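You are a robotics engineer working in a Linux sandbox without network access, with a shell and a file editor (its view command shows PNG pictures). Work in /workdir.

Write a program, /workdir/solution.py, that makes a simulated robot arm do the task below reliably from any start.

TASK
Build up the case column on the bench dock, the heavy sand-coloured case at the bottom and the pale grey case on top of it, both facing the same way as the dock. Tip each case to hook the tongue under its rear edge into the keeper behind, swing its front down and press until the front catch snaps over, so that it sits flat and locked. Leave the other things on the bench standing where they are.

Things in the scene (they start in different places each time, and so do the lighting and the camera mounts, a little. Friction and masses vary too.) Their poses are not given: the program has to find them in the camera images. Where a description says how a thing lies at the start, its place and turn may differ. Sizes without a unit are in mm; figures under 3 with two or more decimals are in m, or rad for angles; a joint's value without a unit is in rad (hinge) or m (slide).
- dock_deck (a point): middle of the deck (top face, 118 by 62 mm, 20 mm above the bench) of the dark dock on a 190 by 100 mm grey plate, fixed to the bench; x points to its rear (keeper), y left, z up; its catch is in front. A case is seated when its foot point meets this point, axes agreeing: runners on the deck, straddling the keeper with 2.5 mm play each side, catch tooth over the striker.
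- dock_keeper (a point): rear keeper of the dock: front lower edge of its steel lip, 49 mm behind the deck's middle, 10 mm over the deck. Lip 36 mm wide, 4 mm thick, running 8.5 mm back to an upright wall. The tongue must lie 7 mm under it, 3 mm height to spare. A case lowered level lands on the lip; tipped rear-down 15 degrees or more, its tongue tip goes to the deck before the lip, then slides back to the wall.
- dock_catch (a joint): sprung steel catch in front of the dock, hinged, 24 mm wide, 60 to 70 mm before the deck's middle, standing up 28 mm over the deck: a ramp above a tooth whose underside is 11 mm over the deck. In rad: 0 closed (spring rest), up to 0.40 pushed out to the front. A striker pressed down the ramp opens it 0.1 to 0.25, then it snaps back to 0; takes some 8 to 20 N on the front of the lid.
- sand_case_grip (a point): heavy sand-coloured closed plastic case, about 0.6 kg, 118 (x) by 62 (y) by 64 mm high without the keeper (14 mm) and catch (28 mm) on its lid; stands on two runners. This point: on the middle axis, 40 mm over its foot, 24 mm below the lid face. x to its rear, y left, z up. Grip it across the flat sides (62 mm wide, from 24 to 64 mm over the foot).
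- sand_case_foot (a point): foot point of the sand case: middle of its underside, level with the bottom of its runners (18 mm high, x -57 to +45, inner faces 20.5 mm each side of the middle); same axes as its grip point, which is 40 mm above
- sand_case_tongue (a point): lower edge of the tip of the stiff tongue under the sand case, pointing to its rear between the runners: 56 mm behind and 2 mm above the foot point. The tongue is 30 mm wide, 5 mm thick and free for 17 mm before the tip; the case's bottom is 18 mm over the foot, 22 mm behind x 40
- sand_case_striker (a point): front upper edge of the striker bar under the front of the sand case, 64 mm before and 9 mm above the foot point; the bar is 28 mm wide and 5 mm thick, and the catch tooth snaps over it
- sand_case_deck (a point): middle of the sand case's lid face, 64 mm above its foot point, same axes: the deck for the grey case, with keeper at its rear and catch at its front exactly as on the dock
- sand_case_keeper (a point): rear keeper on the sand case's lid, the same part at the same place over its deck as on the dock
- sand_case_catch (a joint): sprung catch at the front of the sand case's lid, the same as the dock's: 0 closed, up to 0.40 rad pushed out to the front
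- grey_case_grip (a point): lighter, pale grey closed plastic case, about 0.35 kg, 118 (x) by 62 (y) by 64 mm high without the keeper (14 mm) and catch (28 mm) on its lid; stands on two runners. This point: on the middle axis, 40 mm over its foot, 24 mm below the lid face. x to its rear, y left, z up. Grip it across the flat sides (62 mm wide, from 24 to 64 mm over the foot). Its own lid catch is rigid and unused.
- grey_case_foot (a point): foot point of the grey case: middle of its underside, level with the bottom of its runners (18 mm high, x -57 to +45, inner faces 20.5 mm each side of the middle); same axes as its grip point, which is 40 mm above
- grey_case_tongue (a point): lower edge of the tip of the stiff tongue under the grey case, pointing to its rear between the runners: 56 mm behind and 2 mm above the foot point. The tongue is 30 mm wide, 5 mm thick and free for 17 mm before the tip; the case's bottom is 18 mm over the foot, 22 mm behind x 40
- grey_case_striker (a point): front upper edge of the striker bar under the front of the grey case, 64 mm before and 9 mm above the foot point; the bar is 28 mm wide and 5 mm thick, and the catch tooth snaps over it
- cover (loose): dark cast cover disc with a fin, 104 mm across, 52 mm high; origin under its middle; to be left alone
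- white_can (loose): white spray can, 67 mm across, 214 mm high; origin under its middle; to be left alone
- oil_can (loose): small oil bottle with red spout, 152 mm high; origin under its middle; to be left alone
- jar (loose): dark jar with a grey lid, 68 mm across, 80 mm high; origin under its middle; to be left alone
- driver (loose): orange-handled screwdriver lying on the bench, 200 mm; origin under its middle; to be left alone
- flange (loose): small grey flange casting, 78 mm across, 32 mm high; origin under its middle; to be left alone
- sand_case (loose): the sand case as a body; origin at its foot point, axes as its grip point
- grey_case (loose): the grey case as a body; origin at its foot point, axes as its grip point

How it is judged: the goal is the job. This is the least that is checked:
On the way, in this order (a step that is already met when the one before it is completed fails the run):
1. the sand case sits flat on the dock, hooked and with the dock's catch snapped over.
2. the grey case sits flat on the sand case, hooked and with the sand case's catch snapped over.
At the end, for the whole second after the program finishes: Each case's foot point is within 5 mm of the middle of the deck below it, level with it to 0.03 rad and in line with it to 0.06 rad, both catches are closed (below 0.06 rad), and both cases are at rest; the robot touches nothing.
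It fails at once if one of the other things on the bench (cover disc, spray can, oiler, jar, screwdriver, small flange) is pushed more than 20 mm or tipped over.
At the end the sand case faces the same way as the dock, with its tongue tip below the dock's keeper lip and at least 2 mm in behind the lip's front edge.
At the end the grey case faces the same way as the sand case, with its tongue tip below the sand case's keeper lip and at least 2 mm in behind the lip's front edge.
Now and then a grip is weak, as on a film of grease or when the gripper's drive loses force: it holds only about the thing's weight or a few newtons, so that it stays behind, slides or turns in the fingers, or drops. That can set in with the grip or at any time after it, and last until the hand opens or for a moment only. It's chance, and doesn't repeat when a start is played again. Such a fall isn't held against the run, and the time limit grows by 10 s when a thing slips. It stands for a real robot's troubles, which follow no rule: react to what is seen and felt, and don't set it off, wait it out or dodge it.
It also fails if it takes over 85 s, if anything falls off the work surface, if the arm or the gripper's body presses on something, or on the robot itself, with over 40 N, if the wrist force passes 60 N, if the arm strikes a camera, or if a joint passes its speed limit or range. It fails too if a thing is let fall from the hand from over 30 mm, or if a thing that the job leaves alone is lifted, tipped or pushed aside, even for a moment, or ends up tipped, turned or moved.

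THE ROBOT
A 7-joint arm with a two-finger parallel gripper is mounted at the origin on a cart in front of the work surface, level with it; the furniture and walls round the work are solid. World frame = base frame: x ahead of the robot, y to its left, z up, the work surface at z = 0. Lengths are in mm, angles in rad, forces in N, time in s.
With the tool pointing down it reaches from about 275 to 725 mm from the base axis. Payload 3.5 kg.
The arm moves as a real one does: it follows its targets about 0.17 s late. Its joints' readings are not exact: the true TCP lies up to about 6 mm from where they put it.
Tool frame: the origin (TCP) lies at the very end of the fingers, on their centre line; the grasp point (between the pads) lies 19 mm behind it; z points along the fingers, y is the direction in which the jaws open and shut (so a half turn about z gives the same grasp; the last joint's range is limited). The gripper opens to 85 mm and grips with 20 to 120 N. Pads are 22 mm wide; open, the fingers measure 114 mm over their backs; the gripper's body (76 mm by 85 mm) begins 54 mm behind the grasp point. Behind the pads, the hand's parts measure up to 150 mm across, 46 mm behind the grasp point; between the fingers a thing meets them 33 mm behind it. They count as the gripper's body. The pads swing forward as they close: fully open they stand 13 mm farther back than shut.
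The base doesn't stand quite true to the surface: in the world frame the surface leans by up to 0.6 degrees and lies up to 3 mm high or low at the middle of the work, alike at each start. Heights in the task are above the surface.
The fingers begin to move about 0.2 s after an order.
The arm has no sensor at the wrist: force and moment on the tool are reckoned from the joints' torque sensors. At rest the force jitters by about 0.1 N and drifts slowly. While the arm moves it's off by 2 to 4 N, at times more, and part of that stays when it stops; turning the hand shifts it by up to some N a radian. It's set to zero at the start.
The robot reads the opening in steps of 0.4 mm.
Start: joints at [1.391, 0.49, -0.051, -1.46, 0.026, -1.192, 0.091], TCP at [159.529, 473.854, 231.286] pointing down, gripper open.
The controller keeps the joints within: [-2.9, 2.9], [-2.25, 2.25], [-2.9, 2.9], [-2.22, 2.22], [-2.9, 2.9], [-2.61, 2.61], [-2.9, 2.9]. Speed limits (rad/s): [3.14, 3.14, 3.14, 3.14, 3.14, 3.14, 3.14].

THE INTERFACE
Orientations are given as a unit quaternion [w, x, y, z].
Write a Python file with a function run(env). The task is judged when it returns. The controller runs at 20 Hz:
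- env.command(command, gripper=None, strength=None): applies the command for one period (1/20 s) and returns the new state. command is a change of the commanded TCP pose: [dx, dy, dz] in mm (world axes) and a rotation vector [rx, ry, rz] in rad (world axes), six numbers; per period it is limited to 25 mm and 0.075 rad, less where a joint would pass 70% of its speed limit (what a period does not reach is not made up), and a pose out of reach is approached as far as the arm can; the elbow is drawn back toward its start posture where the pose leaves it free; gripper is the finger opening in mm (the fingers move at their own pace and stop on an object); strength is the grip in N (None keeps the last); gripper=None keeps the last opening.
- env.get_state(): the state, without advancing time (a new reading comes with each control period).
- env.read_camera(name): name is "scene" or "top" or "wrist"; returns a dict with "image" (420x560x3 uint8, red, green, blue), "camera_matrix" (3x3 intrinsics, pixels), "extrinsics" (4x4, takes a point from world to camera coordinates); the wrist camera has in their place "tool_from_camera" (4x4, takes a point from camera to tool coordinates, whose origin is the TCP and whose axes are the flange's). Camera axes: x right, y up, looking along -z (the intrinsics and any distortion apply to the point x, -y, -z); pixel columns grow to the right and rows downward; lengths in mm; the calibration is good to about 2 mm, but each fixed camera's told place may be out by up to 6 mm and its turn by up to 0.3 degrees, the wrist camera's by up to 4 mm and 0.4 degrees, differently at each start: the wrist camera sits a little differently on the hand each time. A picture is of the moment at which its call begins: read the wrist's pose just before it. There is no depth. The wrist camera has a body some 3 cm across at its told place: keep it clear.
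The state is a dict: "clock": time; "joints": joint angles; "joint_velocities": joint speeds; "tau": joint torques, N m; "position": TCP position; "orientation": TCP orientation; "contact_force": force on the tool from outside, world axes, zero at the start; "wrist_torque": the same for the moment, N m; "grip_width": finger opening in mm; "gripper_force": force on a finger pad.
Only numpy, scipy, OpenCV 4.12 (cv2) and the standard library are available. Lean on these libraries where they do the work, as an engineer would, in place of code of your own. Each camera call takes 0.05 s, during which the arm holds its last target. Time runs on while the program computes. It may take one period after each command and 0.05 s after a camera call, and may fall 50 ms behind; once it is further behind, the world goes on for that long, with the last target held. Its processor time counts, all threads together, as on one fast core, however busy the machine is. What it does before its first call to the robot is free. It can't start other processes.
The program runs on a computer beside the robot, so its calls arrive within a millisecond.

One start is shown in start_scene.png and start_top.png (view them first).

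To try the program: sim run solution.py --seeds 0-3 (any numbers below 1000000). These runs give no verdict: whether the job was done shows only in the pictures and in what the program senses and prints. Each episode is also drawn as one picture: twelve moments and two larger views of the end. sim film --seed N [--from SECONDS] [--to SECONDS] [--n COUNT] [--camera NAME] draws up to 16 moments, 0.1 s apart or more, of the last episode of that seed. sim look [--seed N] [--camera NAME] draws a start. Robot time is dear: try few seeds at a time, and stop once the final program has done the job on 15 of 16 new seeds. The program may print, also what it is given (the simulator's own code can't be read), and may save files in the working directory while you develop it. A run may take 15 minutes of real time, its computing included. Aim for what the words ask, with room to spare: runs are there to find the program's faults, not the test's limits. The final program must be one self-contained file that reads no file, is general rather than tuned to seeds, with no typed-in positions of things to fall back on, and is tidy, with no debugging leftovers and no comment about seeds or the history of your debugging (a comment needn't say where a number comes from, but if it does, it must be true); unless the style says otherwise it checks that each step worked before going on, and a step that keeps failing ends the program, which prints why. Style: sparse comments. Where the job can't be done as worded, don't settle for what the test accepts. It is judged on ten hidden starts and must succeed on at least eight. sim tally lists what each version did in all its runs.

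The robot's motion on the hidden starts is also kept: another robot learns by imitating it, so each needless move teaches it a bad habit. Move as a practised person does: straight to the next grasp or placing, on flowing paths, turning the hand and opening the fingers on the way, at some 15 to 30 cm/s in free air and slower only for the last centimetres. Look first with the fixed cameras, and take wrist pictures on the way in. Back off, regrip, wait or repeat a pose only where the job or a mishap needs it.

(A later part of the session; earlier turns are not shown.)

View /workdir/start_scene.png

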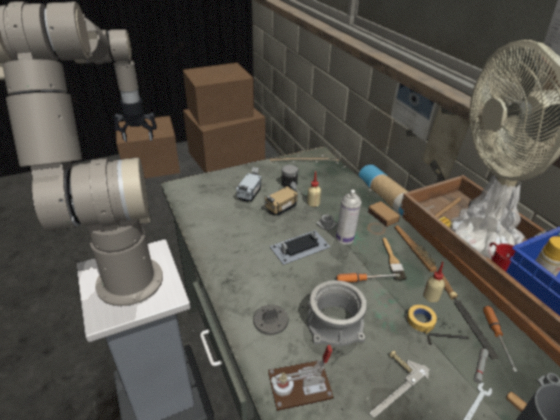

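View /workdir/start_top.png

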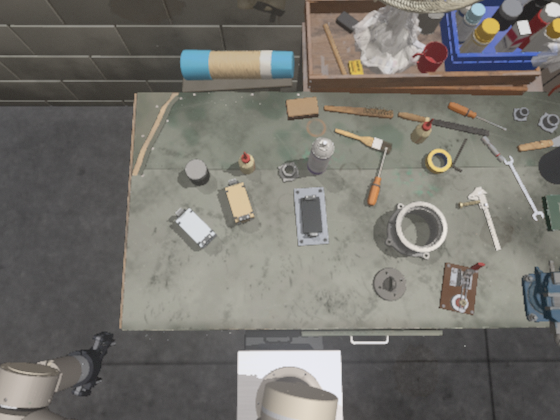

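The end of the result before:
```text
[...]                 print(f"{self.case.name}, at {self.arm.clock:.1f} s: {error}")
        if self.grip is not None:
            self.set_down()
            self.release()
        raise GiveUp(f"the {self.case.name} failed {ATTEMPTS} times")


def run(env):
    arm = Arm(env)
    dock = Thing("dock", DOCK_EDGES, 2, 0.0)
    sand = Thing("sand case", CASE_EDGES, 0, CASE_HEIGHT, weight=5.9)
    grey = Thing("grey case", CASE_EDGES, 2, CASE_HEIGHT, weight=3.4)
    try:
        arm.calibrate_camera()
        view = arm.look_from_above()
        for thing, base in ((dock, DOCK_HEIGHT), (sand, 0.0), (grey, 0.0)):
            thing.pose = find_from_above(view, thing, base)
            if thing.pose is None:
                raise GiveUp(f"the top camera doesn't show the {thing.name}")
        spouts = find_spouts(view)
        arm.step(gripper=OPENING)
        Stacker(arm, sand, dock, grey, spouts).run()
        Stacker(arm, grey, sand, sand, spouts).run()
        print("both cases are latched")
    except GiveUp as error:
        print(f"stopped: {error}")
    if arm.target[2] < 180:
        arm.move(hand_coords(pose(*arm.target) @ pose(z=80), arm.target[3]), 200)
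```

```bash
cd /workdir && for f in $(grep -lE "100[0-9]|101[0-5]" /tmp/bash_jobs.*/*/stdout 2>/dev/null | xargs ls -t | head -12); do if grep -q "latched" $f && ! grep -q "def " $f; then echo "== $f"; cat $f | head -90; fi; done; ls -t pics | head -20
```

```text
== o.txt
seed 20: ran (24.15 s)
  peaks (forces smoothed over 0.04 s; joint_speed as a share of its limit): {'wrist_N': 22.93, 'join
  printed:
    close    3.90 [-133.1  309.6  -23.7  -80.6   -0.4    0. ] F [-3.   0.6  5.9] lvl 0.0 grip [ -2.9
    land     7.70 [42.1 -0.6 -0.6  0.  17.  -0.1] F [-0.8  1.6  7.5] lvl -0.6
    hook     8.40 [55.  -0.1 -0.4 -0.1 16.9 -0. ] F [-1.4  0.4 12.2] lvl -0.6
    press    9.85 [57.5  0.9  1.9  0.2 -0.4  0.1] F [ 2.7  1.  13.7] lvl -0.6
    confirm  10.20 [56.6  0.4  1.9  0.2 -0.4  0.1] F [1.2 2.1 7.1] lvl -0.6
    close    13.75 [ 55.3 269.  -83.4 114.7   0.7   0. ] F [ 1.2 -1.6  7.3] lvl 0.0 grip [ -2.4   0.
    grey case, at 14.0 s: the grip has gone weak
    set_down 14.35 [ 55.4 268.9 -83.7 114.7   0.8  -0.1] F [0.5 1.  3.1] lvl 0.0
    find_again 14.75 [ 54.4 268.7 -83.4 114.7   0.7  -0. ] F [ 0.7 -0.7  3.8] lvl 0.0
    close    15.55 [ 54.4 268.7 -83.3 114.7   0.8  -0. ] F [-1.5  0.3  4.8] lvl 0.0 grip [ -2.5   0.
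    land     19.40 [42.3 -0.4 -0.6 -0.1 17.  -0. ] F [-0.8  0.6  5.3] lvl -0.6
    hook     20.10 [55.1 -0.5 -0.4 -0.1 17.  -0. ] F [-3.4  1.2  5.9] lvl -0.6
    press    21.60 [57.3  0.3  1.8  0.  -0.4  0. ] F [-4.8 -0.5 21.2] lvl -0.6
    confirm  21.95 [57.2  0.1  1.6 -0.1 -0.3  0. ] F [-1.5 -2.8  4.5] lvl -0.6
    both cases are latched
    log 189949
seed 20 drawn, picture: /workdir/pics/film_66_20.png
1 run
== out_b.txt
seed 15: ran (31.6 s)
  peaks (forces smoothed over 0.04 s; joint_speed as a share of its limit): {'wrist_N': 20.35, 'join
  printed:
    close    3.05 [-194.   325.5  -25.1   85.1    1.4    0.6] F [-2.1 -2.3 20.8] lvl 0.0 grip [ -3.2
    sand case, at 5.0 s: the grip has gone weak
    set_down 6.75 [-77.7 163.9 -18.1  14.6  -0.3   0. ] F [ 1.7 -1.6  1.1] lvl 0.0
    find_again 7.15 [-77.1 162.3 -23.2  14.4   0.7  -0.4] F [ 1.4 -3.4  8.2] lvl 0.0
    close    7.95 [-76.5 162.9 -23.   14.3   0.9  -0.4] F [-3.2  1.6 23.9] lvl 0.0 grip [ -2.7   0.7
    land     10.85 [43.5  0.2  2.   0.  16.9  0. ] F [-0.4  0.5  0.8] lvl 0.0
    sand case, at 10.8 s: the grip has gone weak
    set_down 10.85 [43.5  0.2  2.   0.  16.9  0. ] F [-0.4  0.5  0.8] lvl 0.0
    find_again 11.25 [46.8 -0.   1.2 -0.1 12.6 -0.1] F [-0.  -1.3  8.2] lvl 0.0
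    close    12.05 [47.9  0.2  1.1 -0.2 12.2 -0. ] F [ 0.9 -0.9  9.3] lvl 0.0 grip [ -2.    0.6 -25.
    hook     13.65 [55.2  0.1  1.2 -0.  17.   0.1] F [-2.   0.4  3.2] lvl 1.1
    press    15.15 [56.9  0.7  3.2  0.1 -0.5  0.1] F [-1.2  3.8 20.4] lvl 1.1
    confirm  15.50 [56.3  0.7  3.3  0.2 -0.4 -0. ] F [0.6 0.6 6.5] lvl 1.1
    close    19.25 [-45.  396.1 -85.4 127.1   1.3   0. ] F [-0.9 -1.2  9.5] lvl 0.0 grip [ -1.9   0.
    grey case, at 19.5 s: the grip has gone weak
    set_down 19.85 [-44.7 397.9 -87.4 127.1   0.9  -0.6] F [-0.7  0.3  4.7] lvl 0.0
    find_again 20.25 [-45.9 396.5 -85.2 127.1   1.2  -0. ] F [0.3 0.4 2.7] lvl 0.0
    close    21.00 [-46.  396.3 -85.3 127.    1.3  -0.1] F [-3.4  0.2  4.1] lvl 0.0 grip [ -2.    0.
    land     24.75 [42.8 -0.4  1.  -0.1 17.  -0. ] F [ 1.1  0.3 -1.1] lvl 0.0
    grey case, at 24.8 s: the grip has gone weak
    set_down 24.75 [42.8 -0.4  1.  -0.1 17.  -0. ] F [ 1.1  0.3 -1.1] lvl 0.0
    find_again 25.15 [45.9 -0.4  0.8  0.1 13.   0. ] F [1.7 0.2 2.7] lvl 0.0
    close    25.95 [46.8  0.4  0.7 -0.  12.7  0.1] F [-0.4  0.1  5.9] lvl 0.0 grip [ -1.8   0.5 -25.
    hook     27.55 [54.6 -0.1  0.6 -0.  17.1  0. ] F [-3.8  2.9  5.3] lvl 0.7
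    press    29.05 [56.4  0.3  2.6  0.1 -0.   0. ] F [-4.1  1.8 19.9] lvl 0.7
    confirm  29.40 [56.3  0.3  2.7  0.1 -0.  -0. ] F [-1.4 -0.8  3. ] lvl 0.7
    both cases are latched
    log 185183
seed 15 drawn, picture: /workdir/pics/film_61_15.png
== out_c.txt
seed 16: ran (26.9 s)
  peaks (forces smoothed over 0.04 s; joint_speed as a share of its limit): {'wrist_N': 27.97, 'join
  printed:
    close    3.30 [-46.3 367.5 -22.4 -52.6  -0.3  -0.6] F [-0.1 -0.4  9.2] lvl 0.0 grip [ -3.9   0.3
    land     7.20 [42.3 -0.1  0.   0.1 17.  -0. ] F [-1.3  1.   8.4] lvl 0.0
    hook     7.85 [54.6  0.8  0.1  0.1 17.   0. ] F [-1.1 -0.4 10.1] lvl 0.0
    sand case, at 7.8 s: the grip has gone weak
    set_down 7.85 [54.6  0.8  0.1  0.1 17.   0. ] F [-1.1 -0.4 10.1] lvl 0.0
    find_again 8.35 [57.   0.7  2.1 -0.   2.5 -0. ] F [-0.   1.7  8.5] lvl 0.0
    close    9.40 [58.   1.   1.6 -0.   1.2 -0. ] F [-4.3  0.   4. ] lvl 0.0 grip [ -2.    0.5 -26.9
    press    9.95 [58.3  0.8  2.   0.1 -0.1 -0. ] F [-3.7  7.6 33.1] lvl -0.2
    confirm  10.30 [56.4  0.7  1.9  0.   0.   0.1] F [0.9 0.1 5.1] lvl -0.2
    close    13.70 [162.3 396.2 -81.6  63.5   0.5  -0.7] F [-1.9 -1.1 12.8] lvl 0.0 grip [ -3.1   0.
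    grey case, at 15.9 s: the grip has gone weak
    set_down 18.00 [104.1 192.3 -78.8   8.6  -1.1   0.3] F [-4.1  0.6 -1.2] lvl 0.0
    find_again 18.40 [105.5 191.1 -81.2   8.4  -0.2  -0.4] F [-2.6  0.1  3.4] lvl 0.0
    close    19.15 [105.9 191.3 -81.3   8.3  -0.1  -0.4] F [-3.8  1.7 19. ] lvl 0.0 grip [ -2.8   0.
    land     22.20 [43.  -0.2 -0.2  0.  16.9 -0. ] F [-2.7  2.   8.9] lvl -0.2
    hook     22.90 [55.4 -0.   0.2 -0.  16.8  0. ] F [-2.  -0.2  5.6] lvl -0.2
    press    24.35 [56.8 -0.2  1.9 -0.   0.  -0. ] F [-1.4  1.1 21.9] lvl -0.2
    confirm  24.70 [57.1 -0.2  1.9  0.1 -0.2 -0. ] F [0.6 1.  3.7] lvl -0.2
    both cases are latched
    log 190586
seed 16 drawn, picture: /workdir/pics/film_59_16.png
== out_a.txt
seed 14: ran (25.16 s, 0.06 s of it while the program computed)
  peaks (forces smoothed over 0.04 s; joint_speed as a share of its limit): {'wrist_N': 20.87, 'join
  printed:
    close    3.30 [-22.1 289.1 -23.3 176.2  -0.4   0.9] F [ 3.2 -0.4 15.8] lvl 0.0 grip [ -1.9   0.4
    sand case, at 7.2 s: the grip has gone weak
    set_down 7.60 [40.6 -1.3  3.5 -0.3 14.6 -0. ] F [-1.8 -1.6 -0.1] lvl 0.0
    find_again 8.00 [42.3 -3.   0.3 -0.3 13.9  0.1] F [ 0.9 -0.   6.3] lvl 0.0
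    close    8.80 [42.5 -3.1  0.3 -0.3 14.   0.1] F [0.8 0.4 7. ] lvl 0.0 grip [ -2.6   0.5 -24.7   
    hook     9.55 [55.5 -0.1  0.3 -0.  16.5 -0. ] F [-1.6 -0.1  7.7] lvl 0.3
    press    11.00 [56.1 -0.9  1.8 -0.   0.1 -0. ] F [ 0.1  3.7 25.6] lvl 0.3
    confirm  11.35 [55.9 -0.6  1.7 -0.   0.1  0.1] F [ 1.  -0.5  3.2] lvl 0.3
    close    15.40 [ 29.4 205.2 -82.9 150.7   0.6   0.4] F [-0.2 -0.9  4.4] lvl 0.0 grip [ -2.4   0.
    grey case, at 18.6 s: the grip has gone weak
    set_down 19.20 [40.  -0.4  1.3 -0.2 14.5  0.1] F [0.8 0.9 0.8] lvl 0.0
    find_again 19.60 [40.3 -1.3  0.2 -0.4 13.9  0.1] F [-0.5  1.3  2.1] lvl 0.0
    close    20.35 [40.7 -1.3  0.  -0.4 13.9  0.1] F [ 0.2 -1.3  5.6] lvl 0.0 grip [ -2.2   0.5 -24.
    hook     21.10 [55.2 -0.3 -0.1  0.  16.6  0. ] F [-1.  -0.1 12. ] lvl 0.0
    press    22.55 [55.4 -0.8  1.6 -0.1 -0.1 -0. ] F [-2.6  1.5 18.3] lvl 0.0
    confirm  22.90 [55.3 -0.7  1.6 -0.2 -0.1  0.2] F [0.3 0.7 3.1] lvl 0.0
    both cases are latched
    log 188721
seed 14 drawn, picture: /workdir/pics/film_60_14.png
b.png
a.png
film_82_1015.png
film_82_1014.png
film_82_1013.png
film_82_1012.png
film_78_1011.png
film_78_1010.png
film_78_1009.png
film_78_1008.png
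film_74_1007.png
film_74_1006.png
film_74_1005.png
film_74_1004.png
film_70_1003.png
film_70_1002.png
film_70_1001.png
film_70_1000.png
film_66_20.png
part_3_17.png
grep: pics: Is a directory
grep: data: Is a directory
```

```bash
cd /workdir && sim film --help; for s in 1000 1003 1010 1012 1013; do sim film --seed $s --n 16 --camera scene; done
```

```text
usage: sim film [-h] [--seed SEED] [--from START] [--to STOP] [--n N]
                [--camera CAMERA]

options:
  -h, --help       show this help message and exit
  --seed SEED
  --from START
  --to STOP
  --n N
  --camera CAMERA
picture: /workdir/pics/part_4_1000.png
picture: /workdir/pics/part_5_1003.png
picture: /workdir/pics/part_6_1010.png
picture: /workdir/pics/part_7_1012.png
picture: /workdir/pics/part_8_1013.png
```

View /workdir/pics/part_4_1000.png

View /workdir/pics/part_5_1003.png

View /workdir/pics/part_6_1010.png

View /workdir/pics/part_7_1012.png

View /workdir/pics/part_8_1013.png

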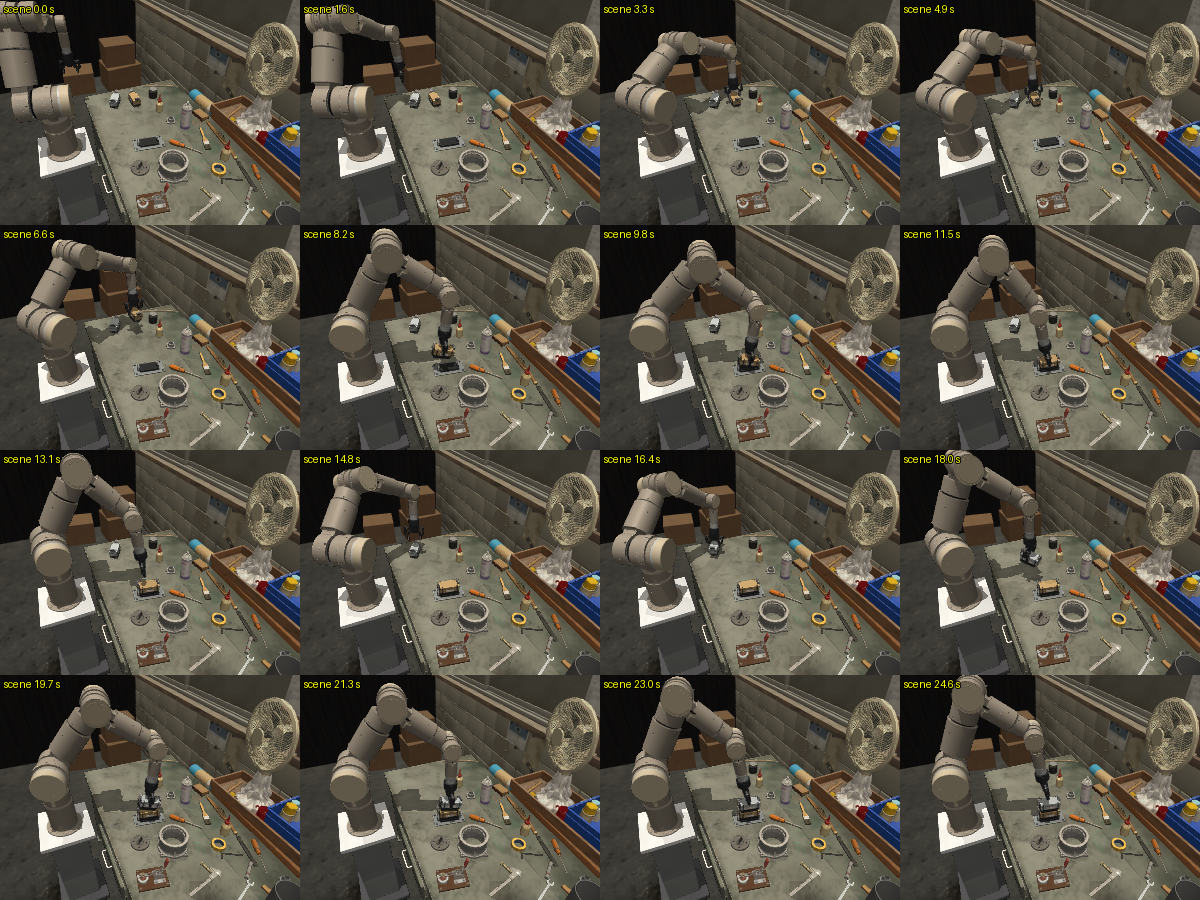

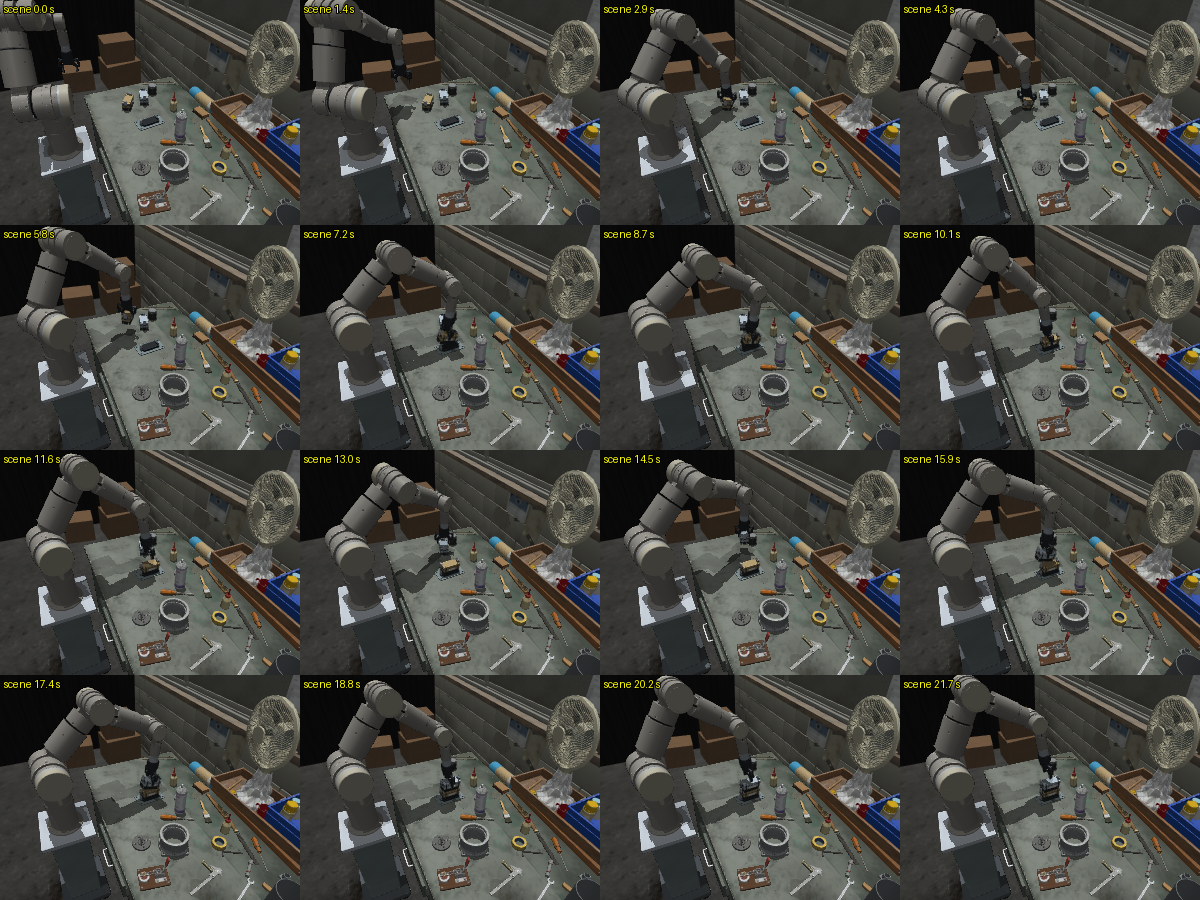

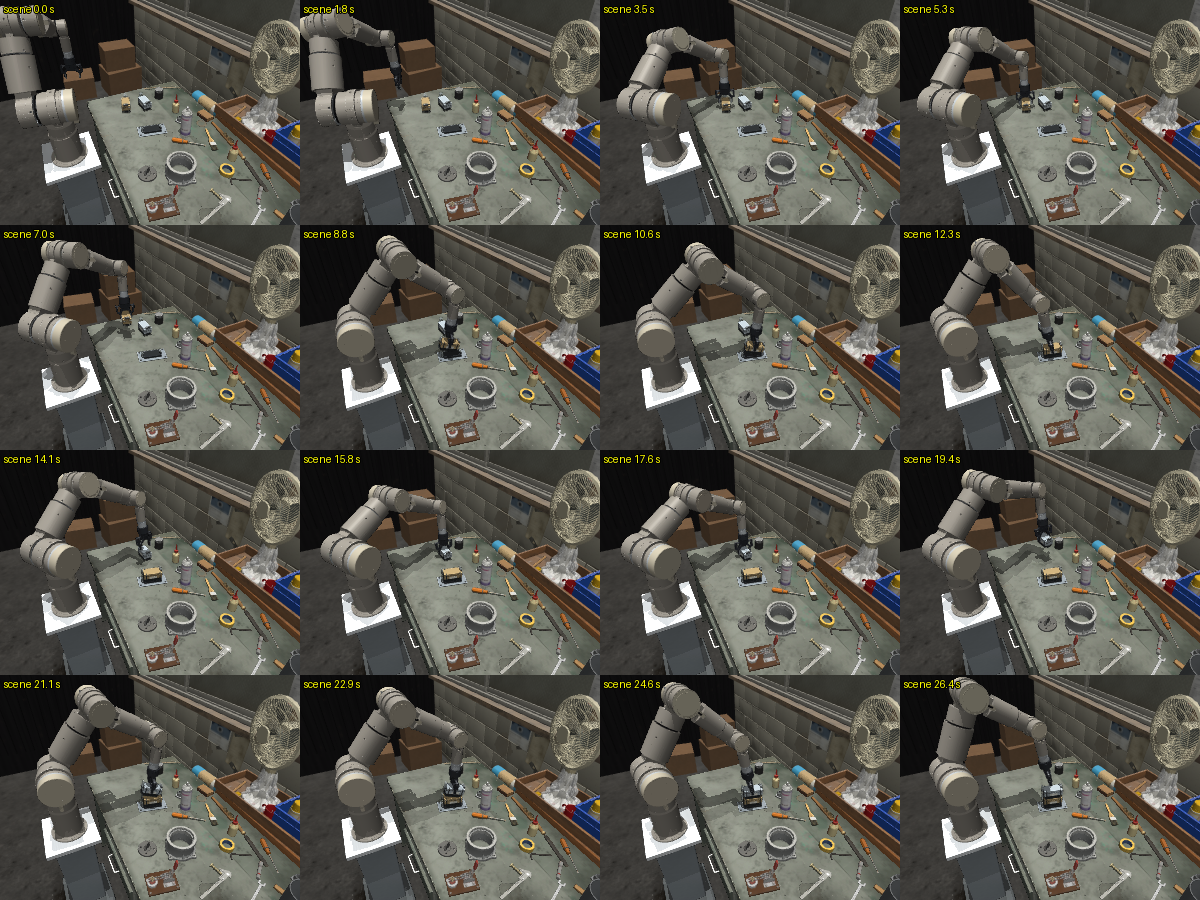

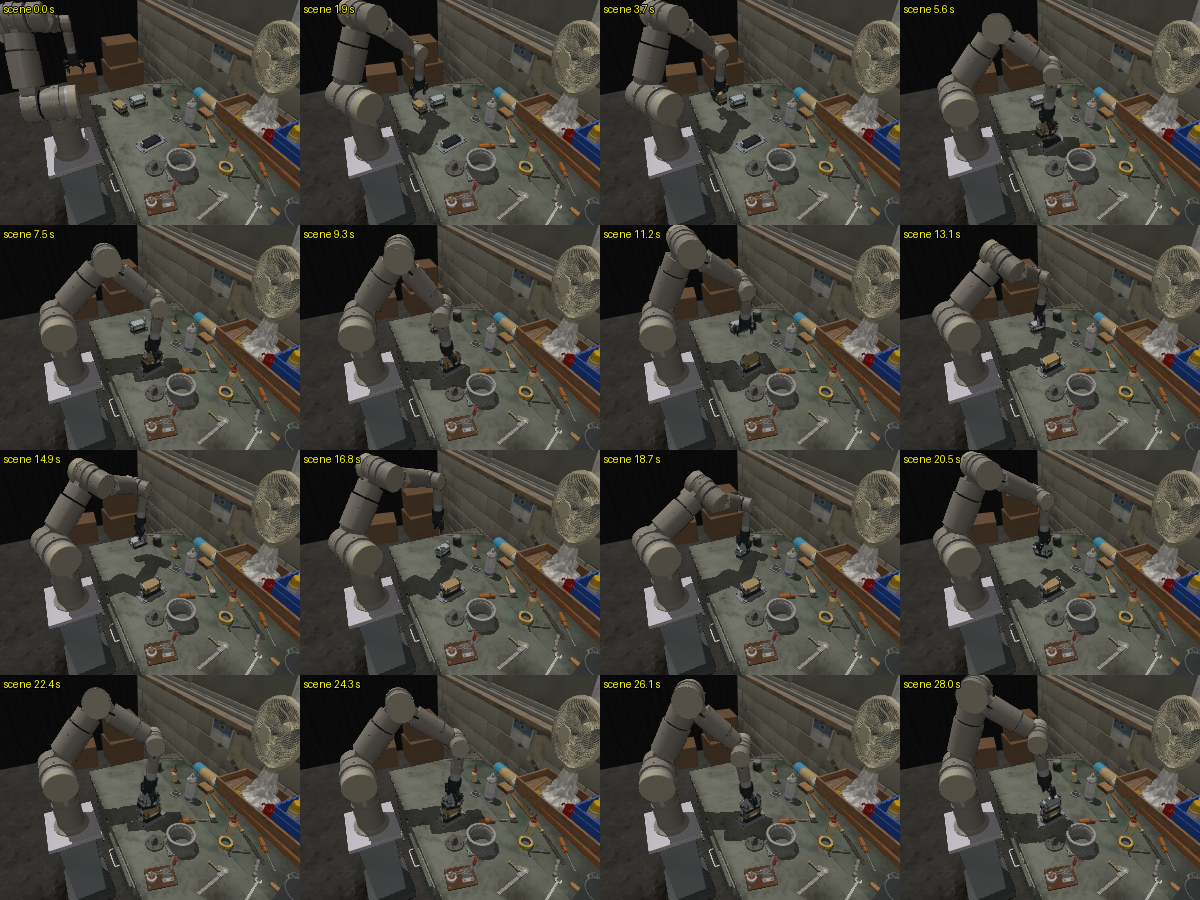

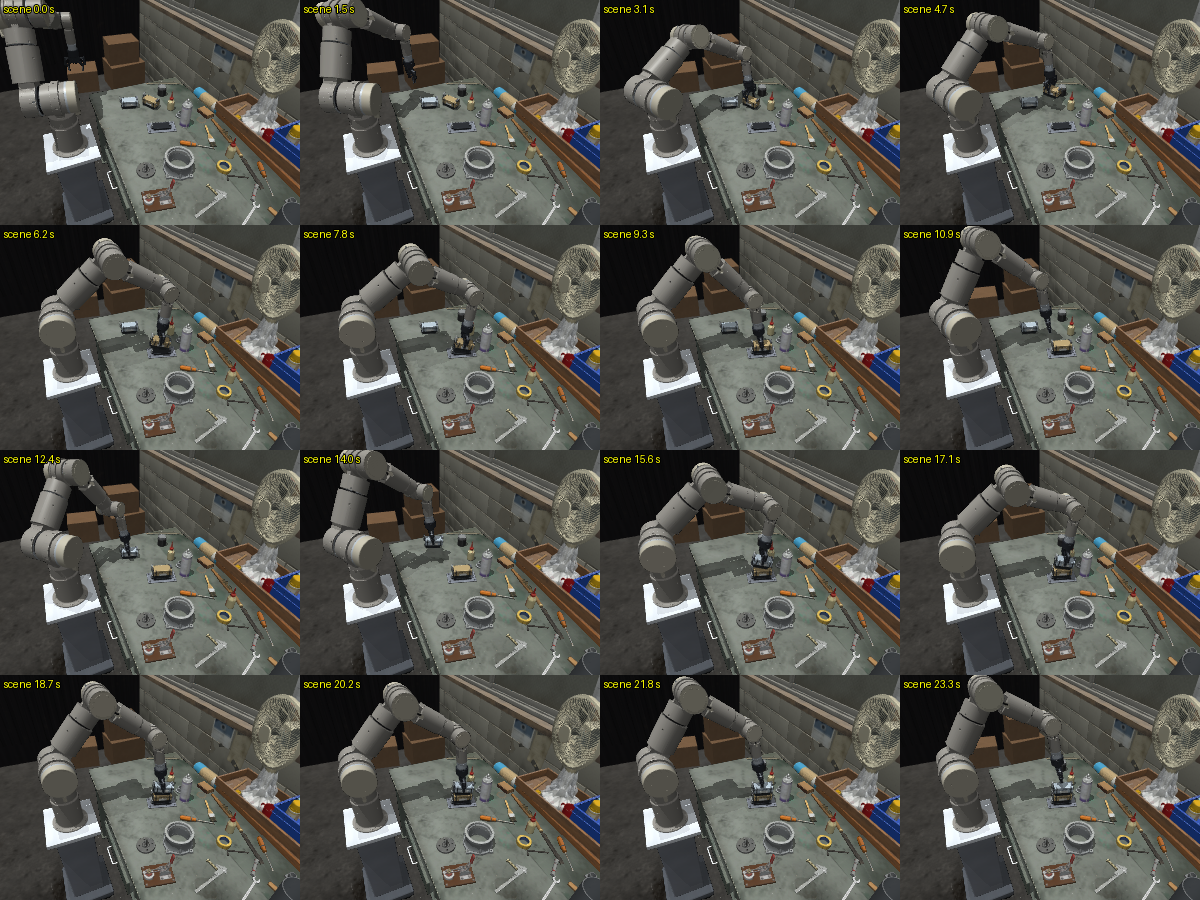

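```bash
cd /workdir && sim film --seed 1012 --from 14.2 --to 15.7 --n 16 --camera wrist; sim film --seed 1012 --from 14.2 --to 15.7 --n 16 --camera scene
```

```text
picture: /workdir/pics/part_9_1012.png
picture: /workdir/pics/part_10_1012.png
```

View /workdir/pics/part_9_1012.png

View /workdir/pics/part_10_1012.png

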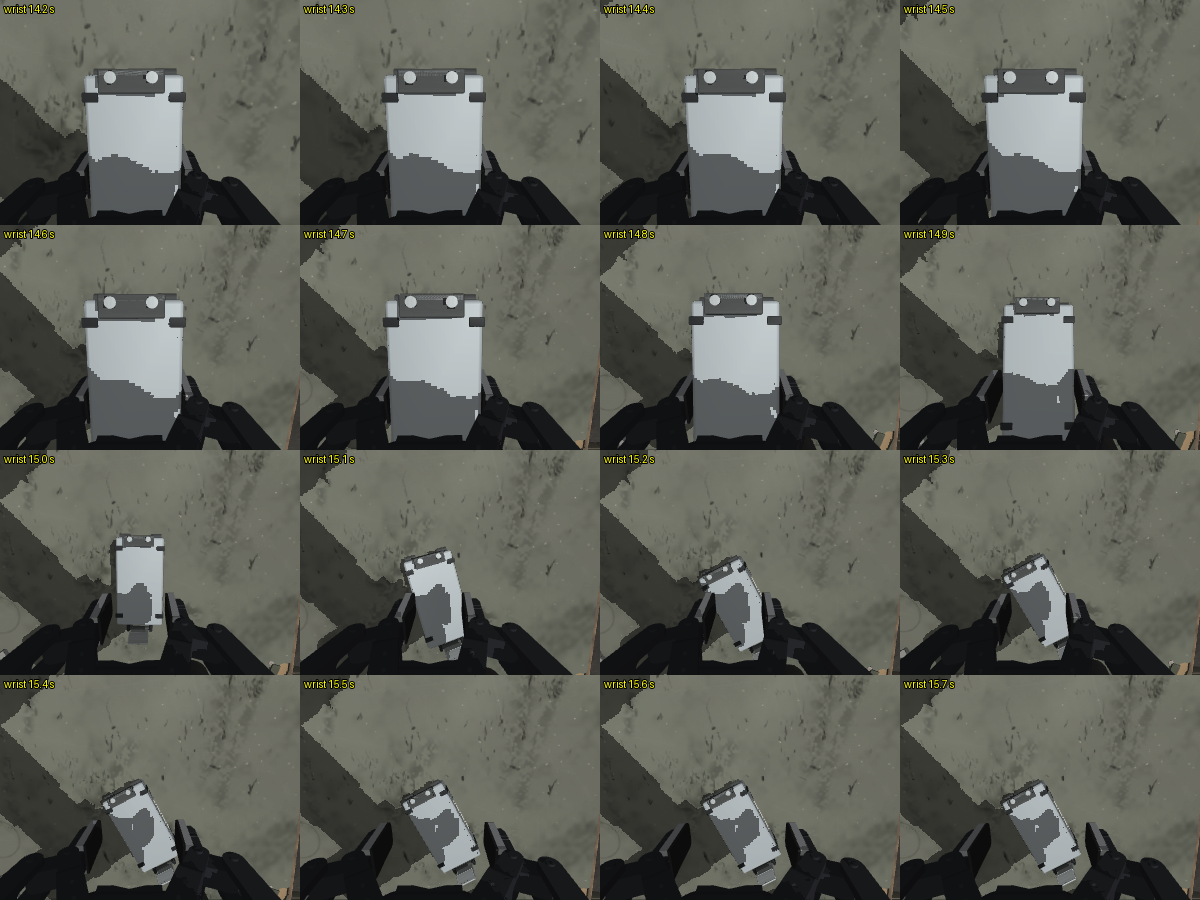

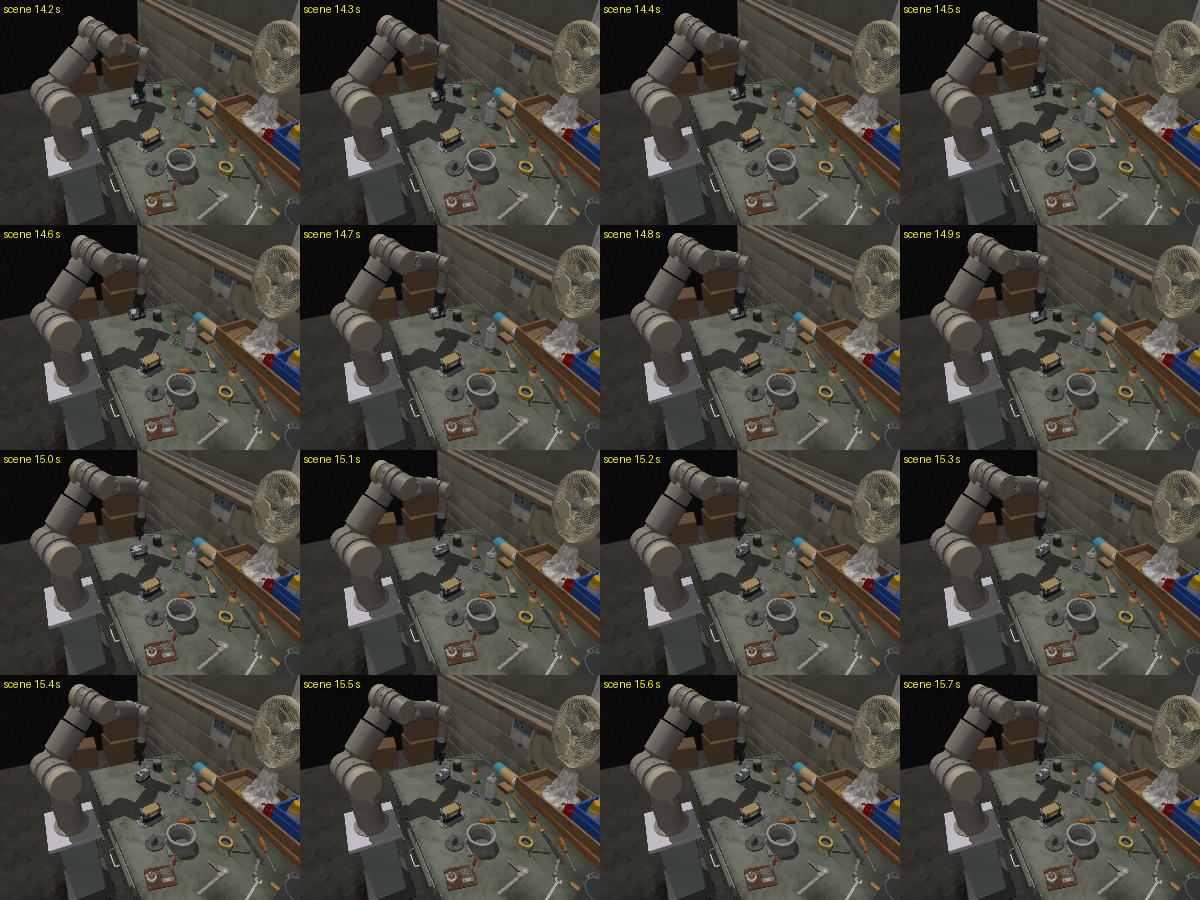

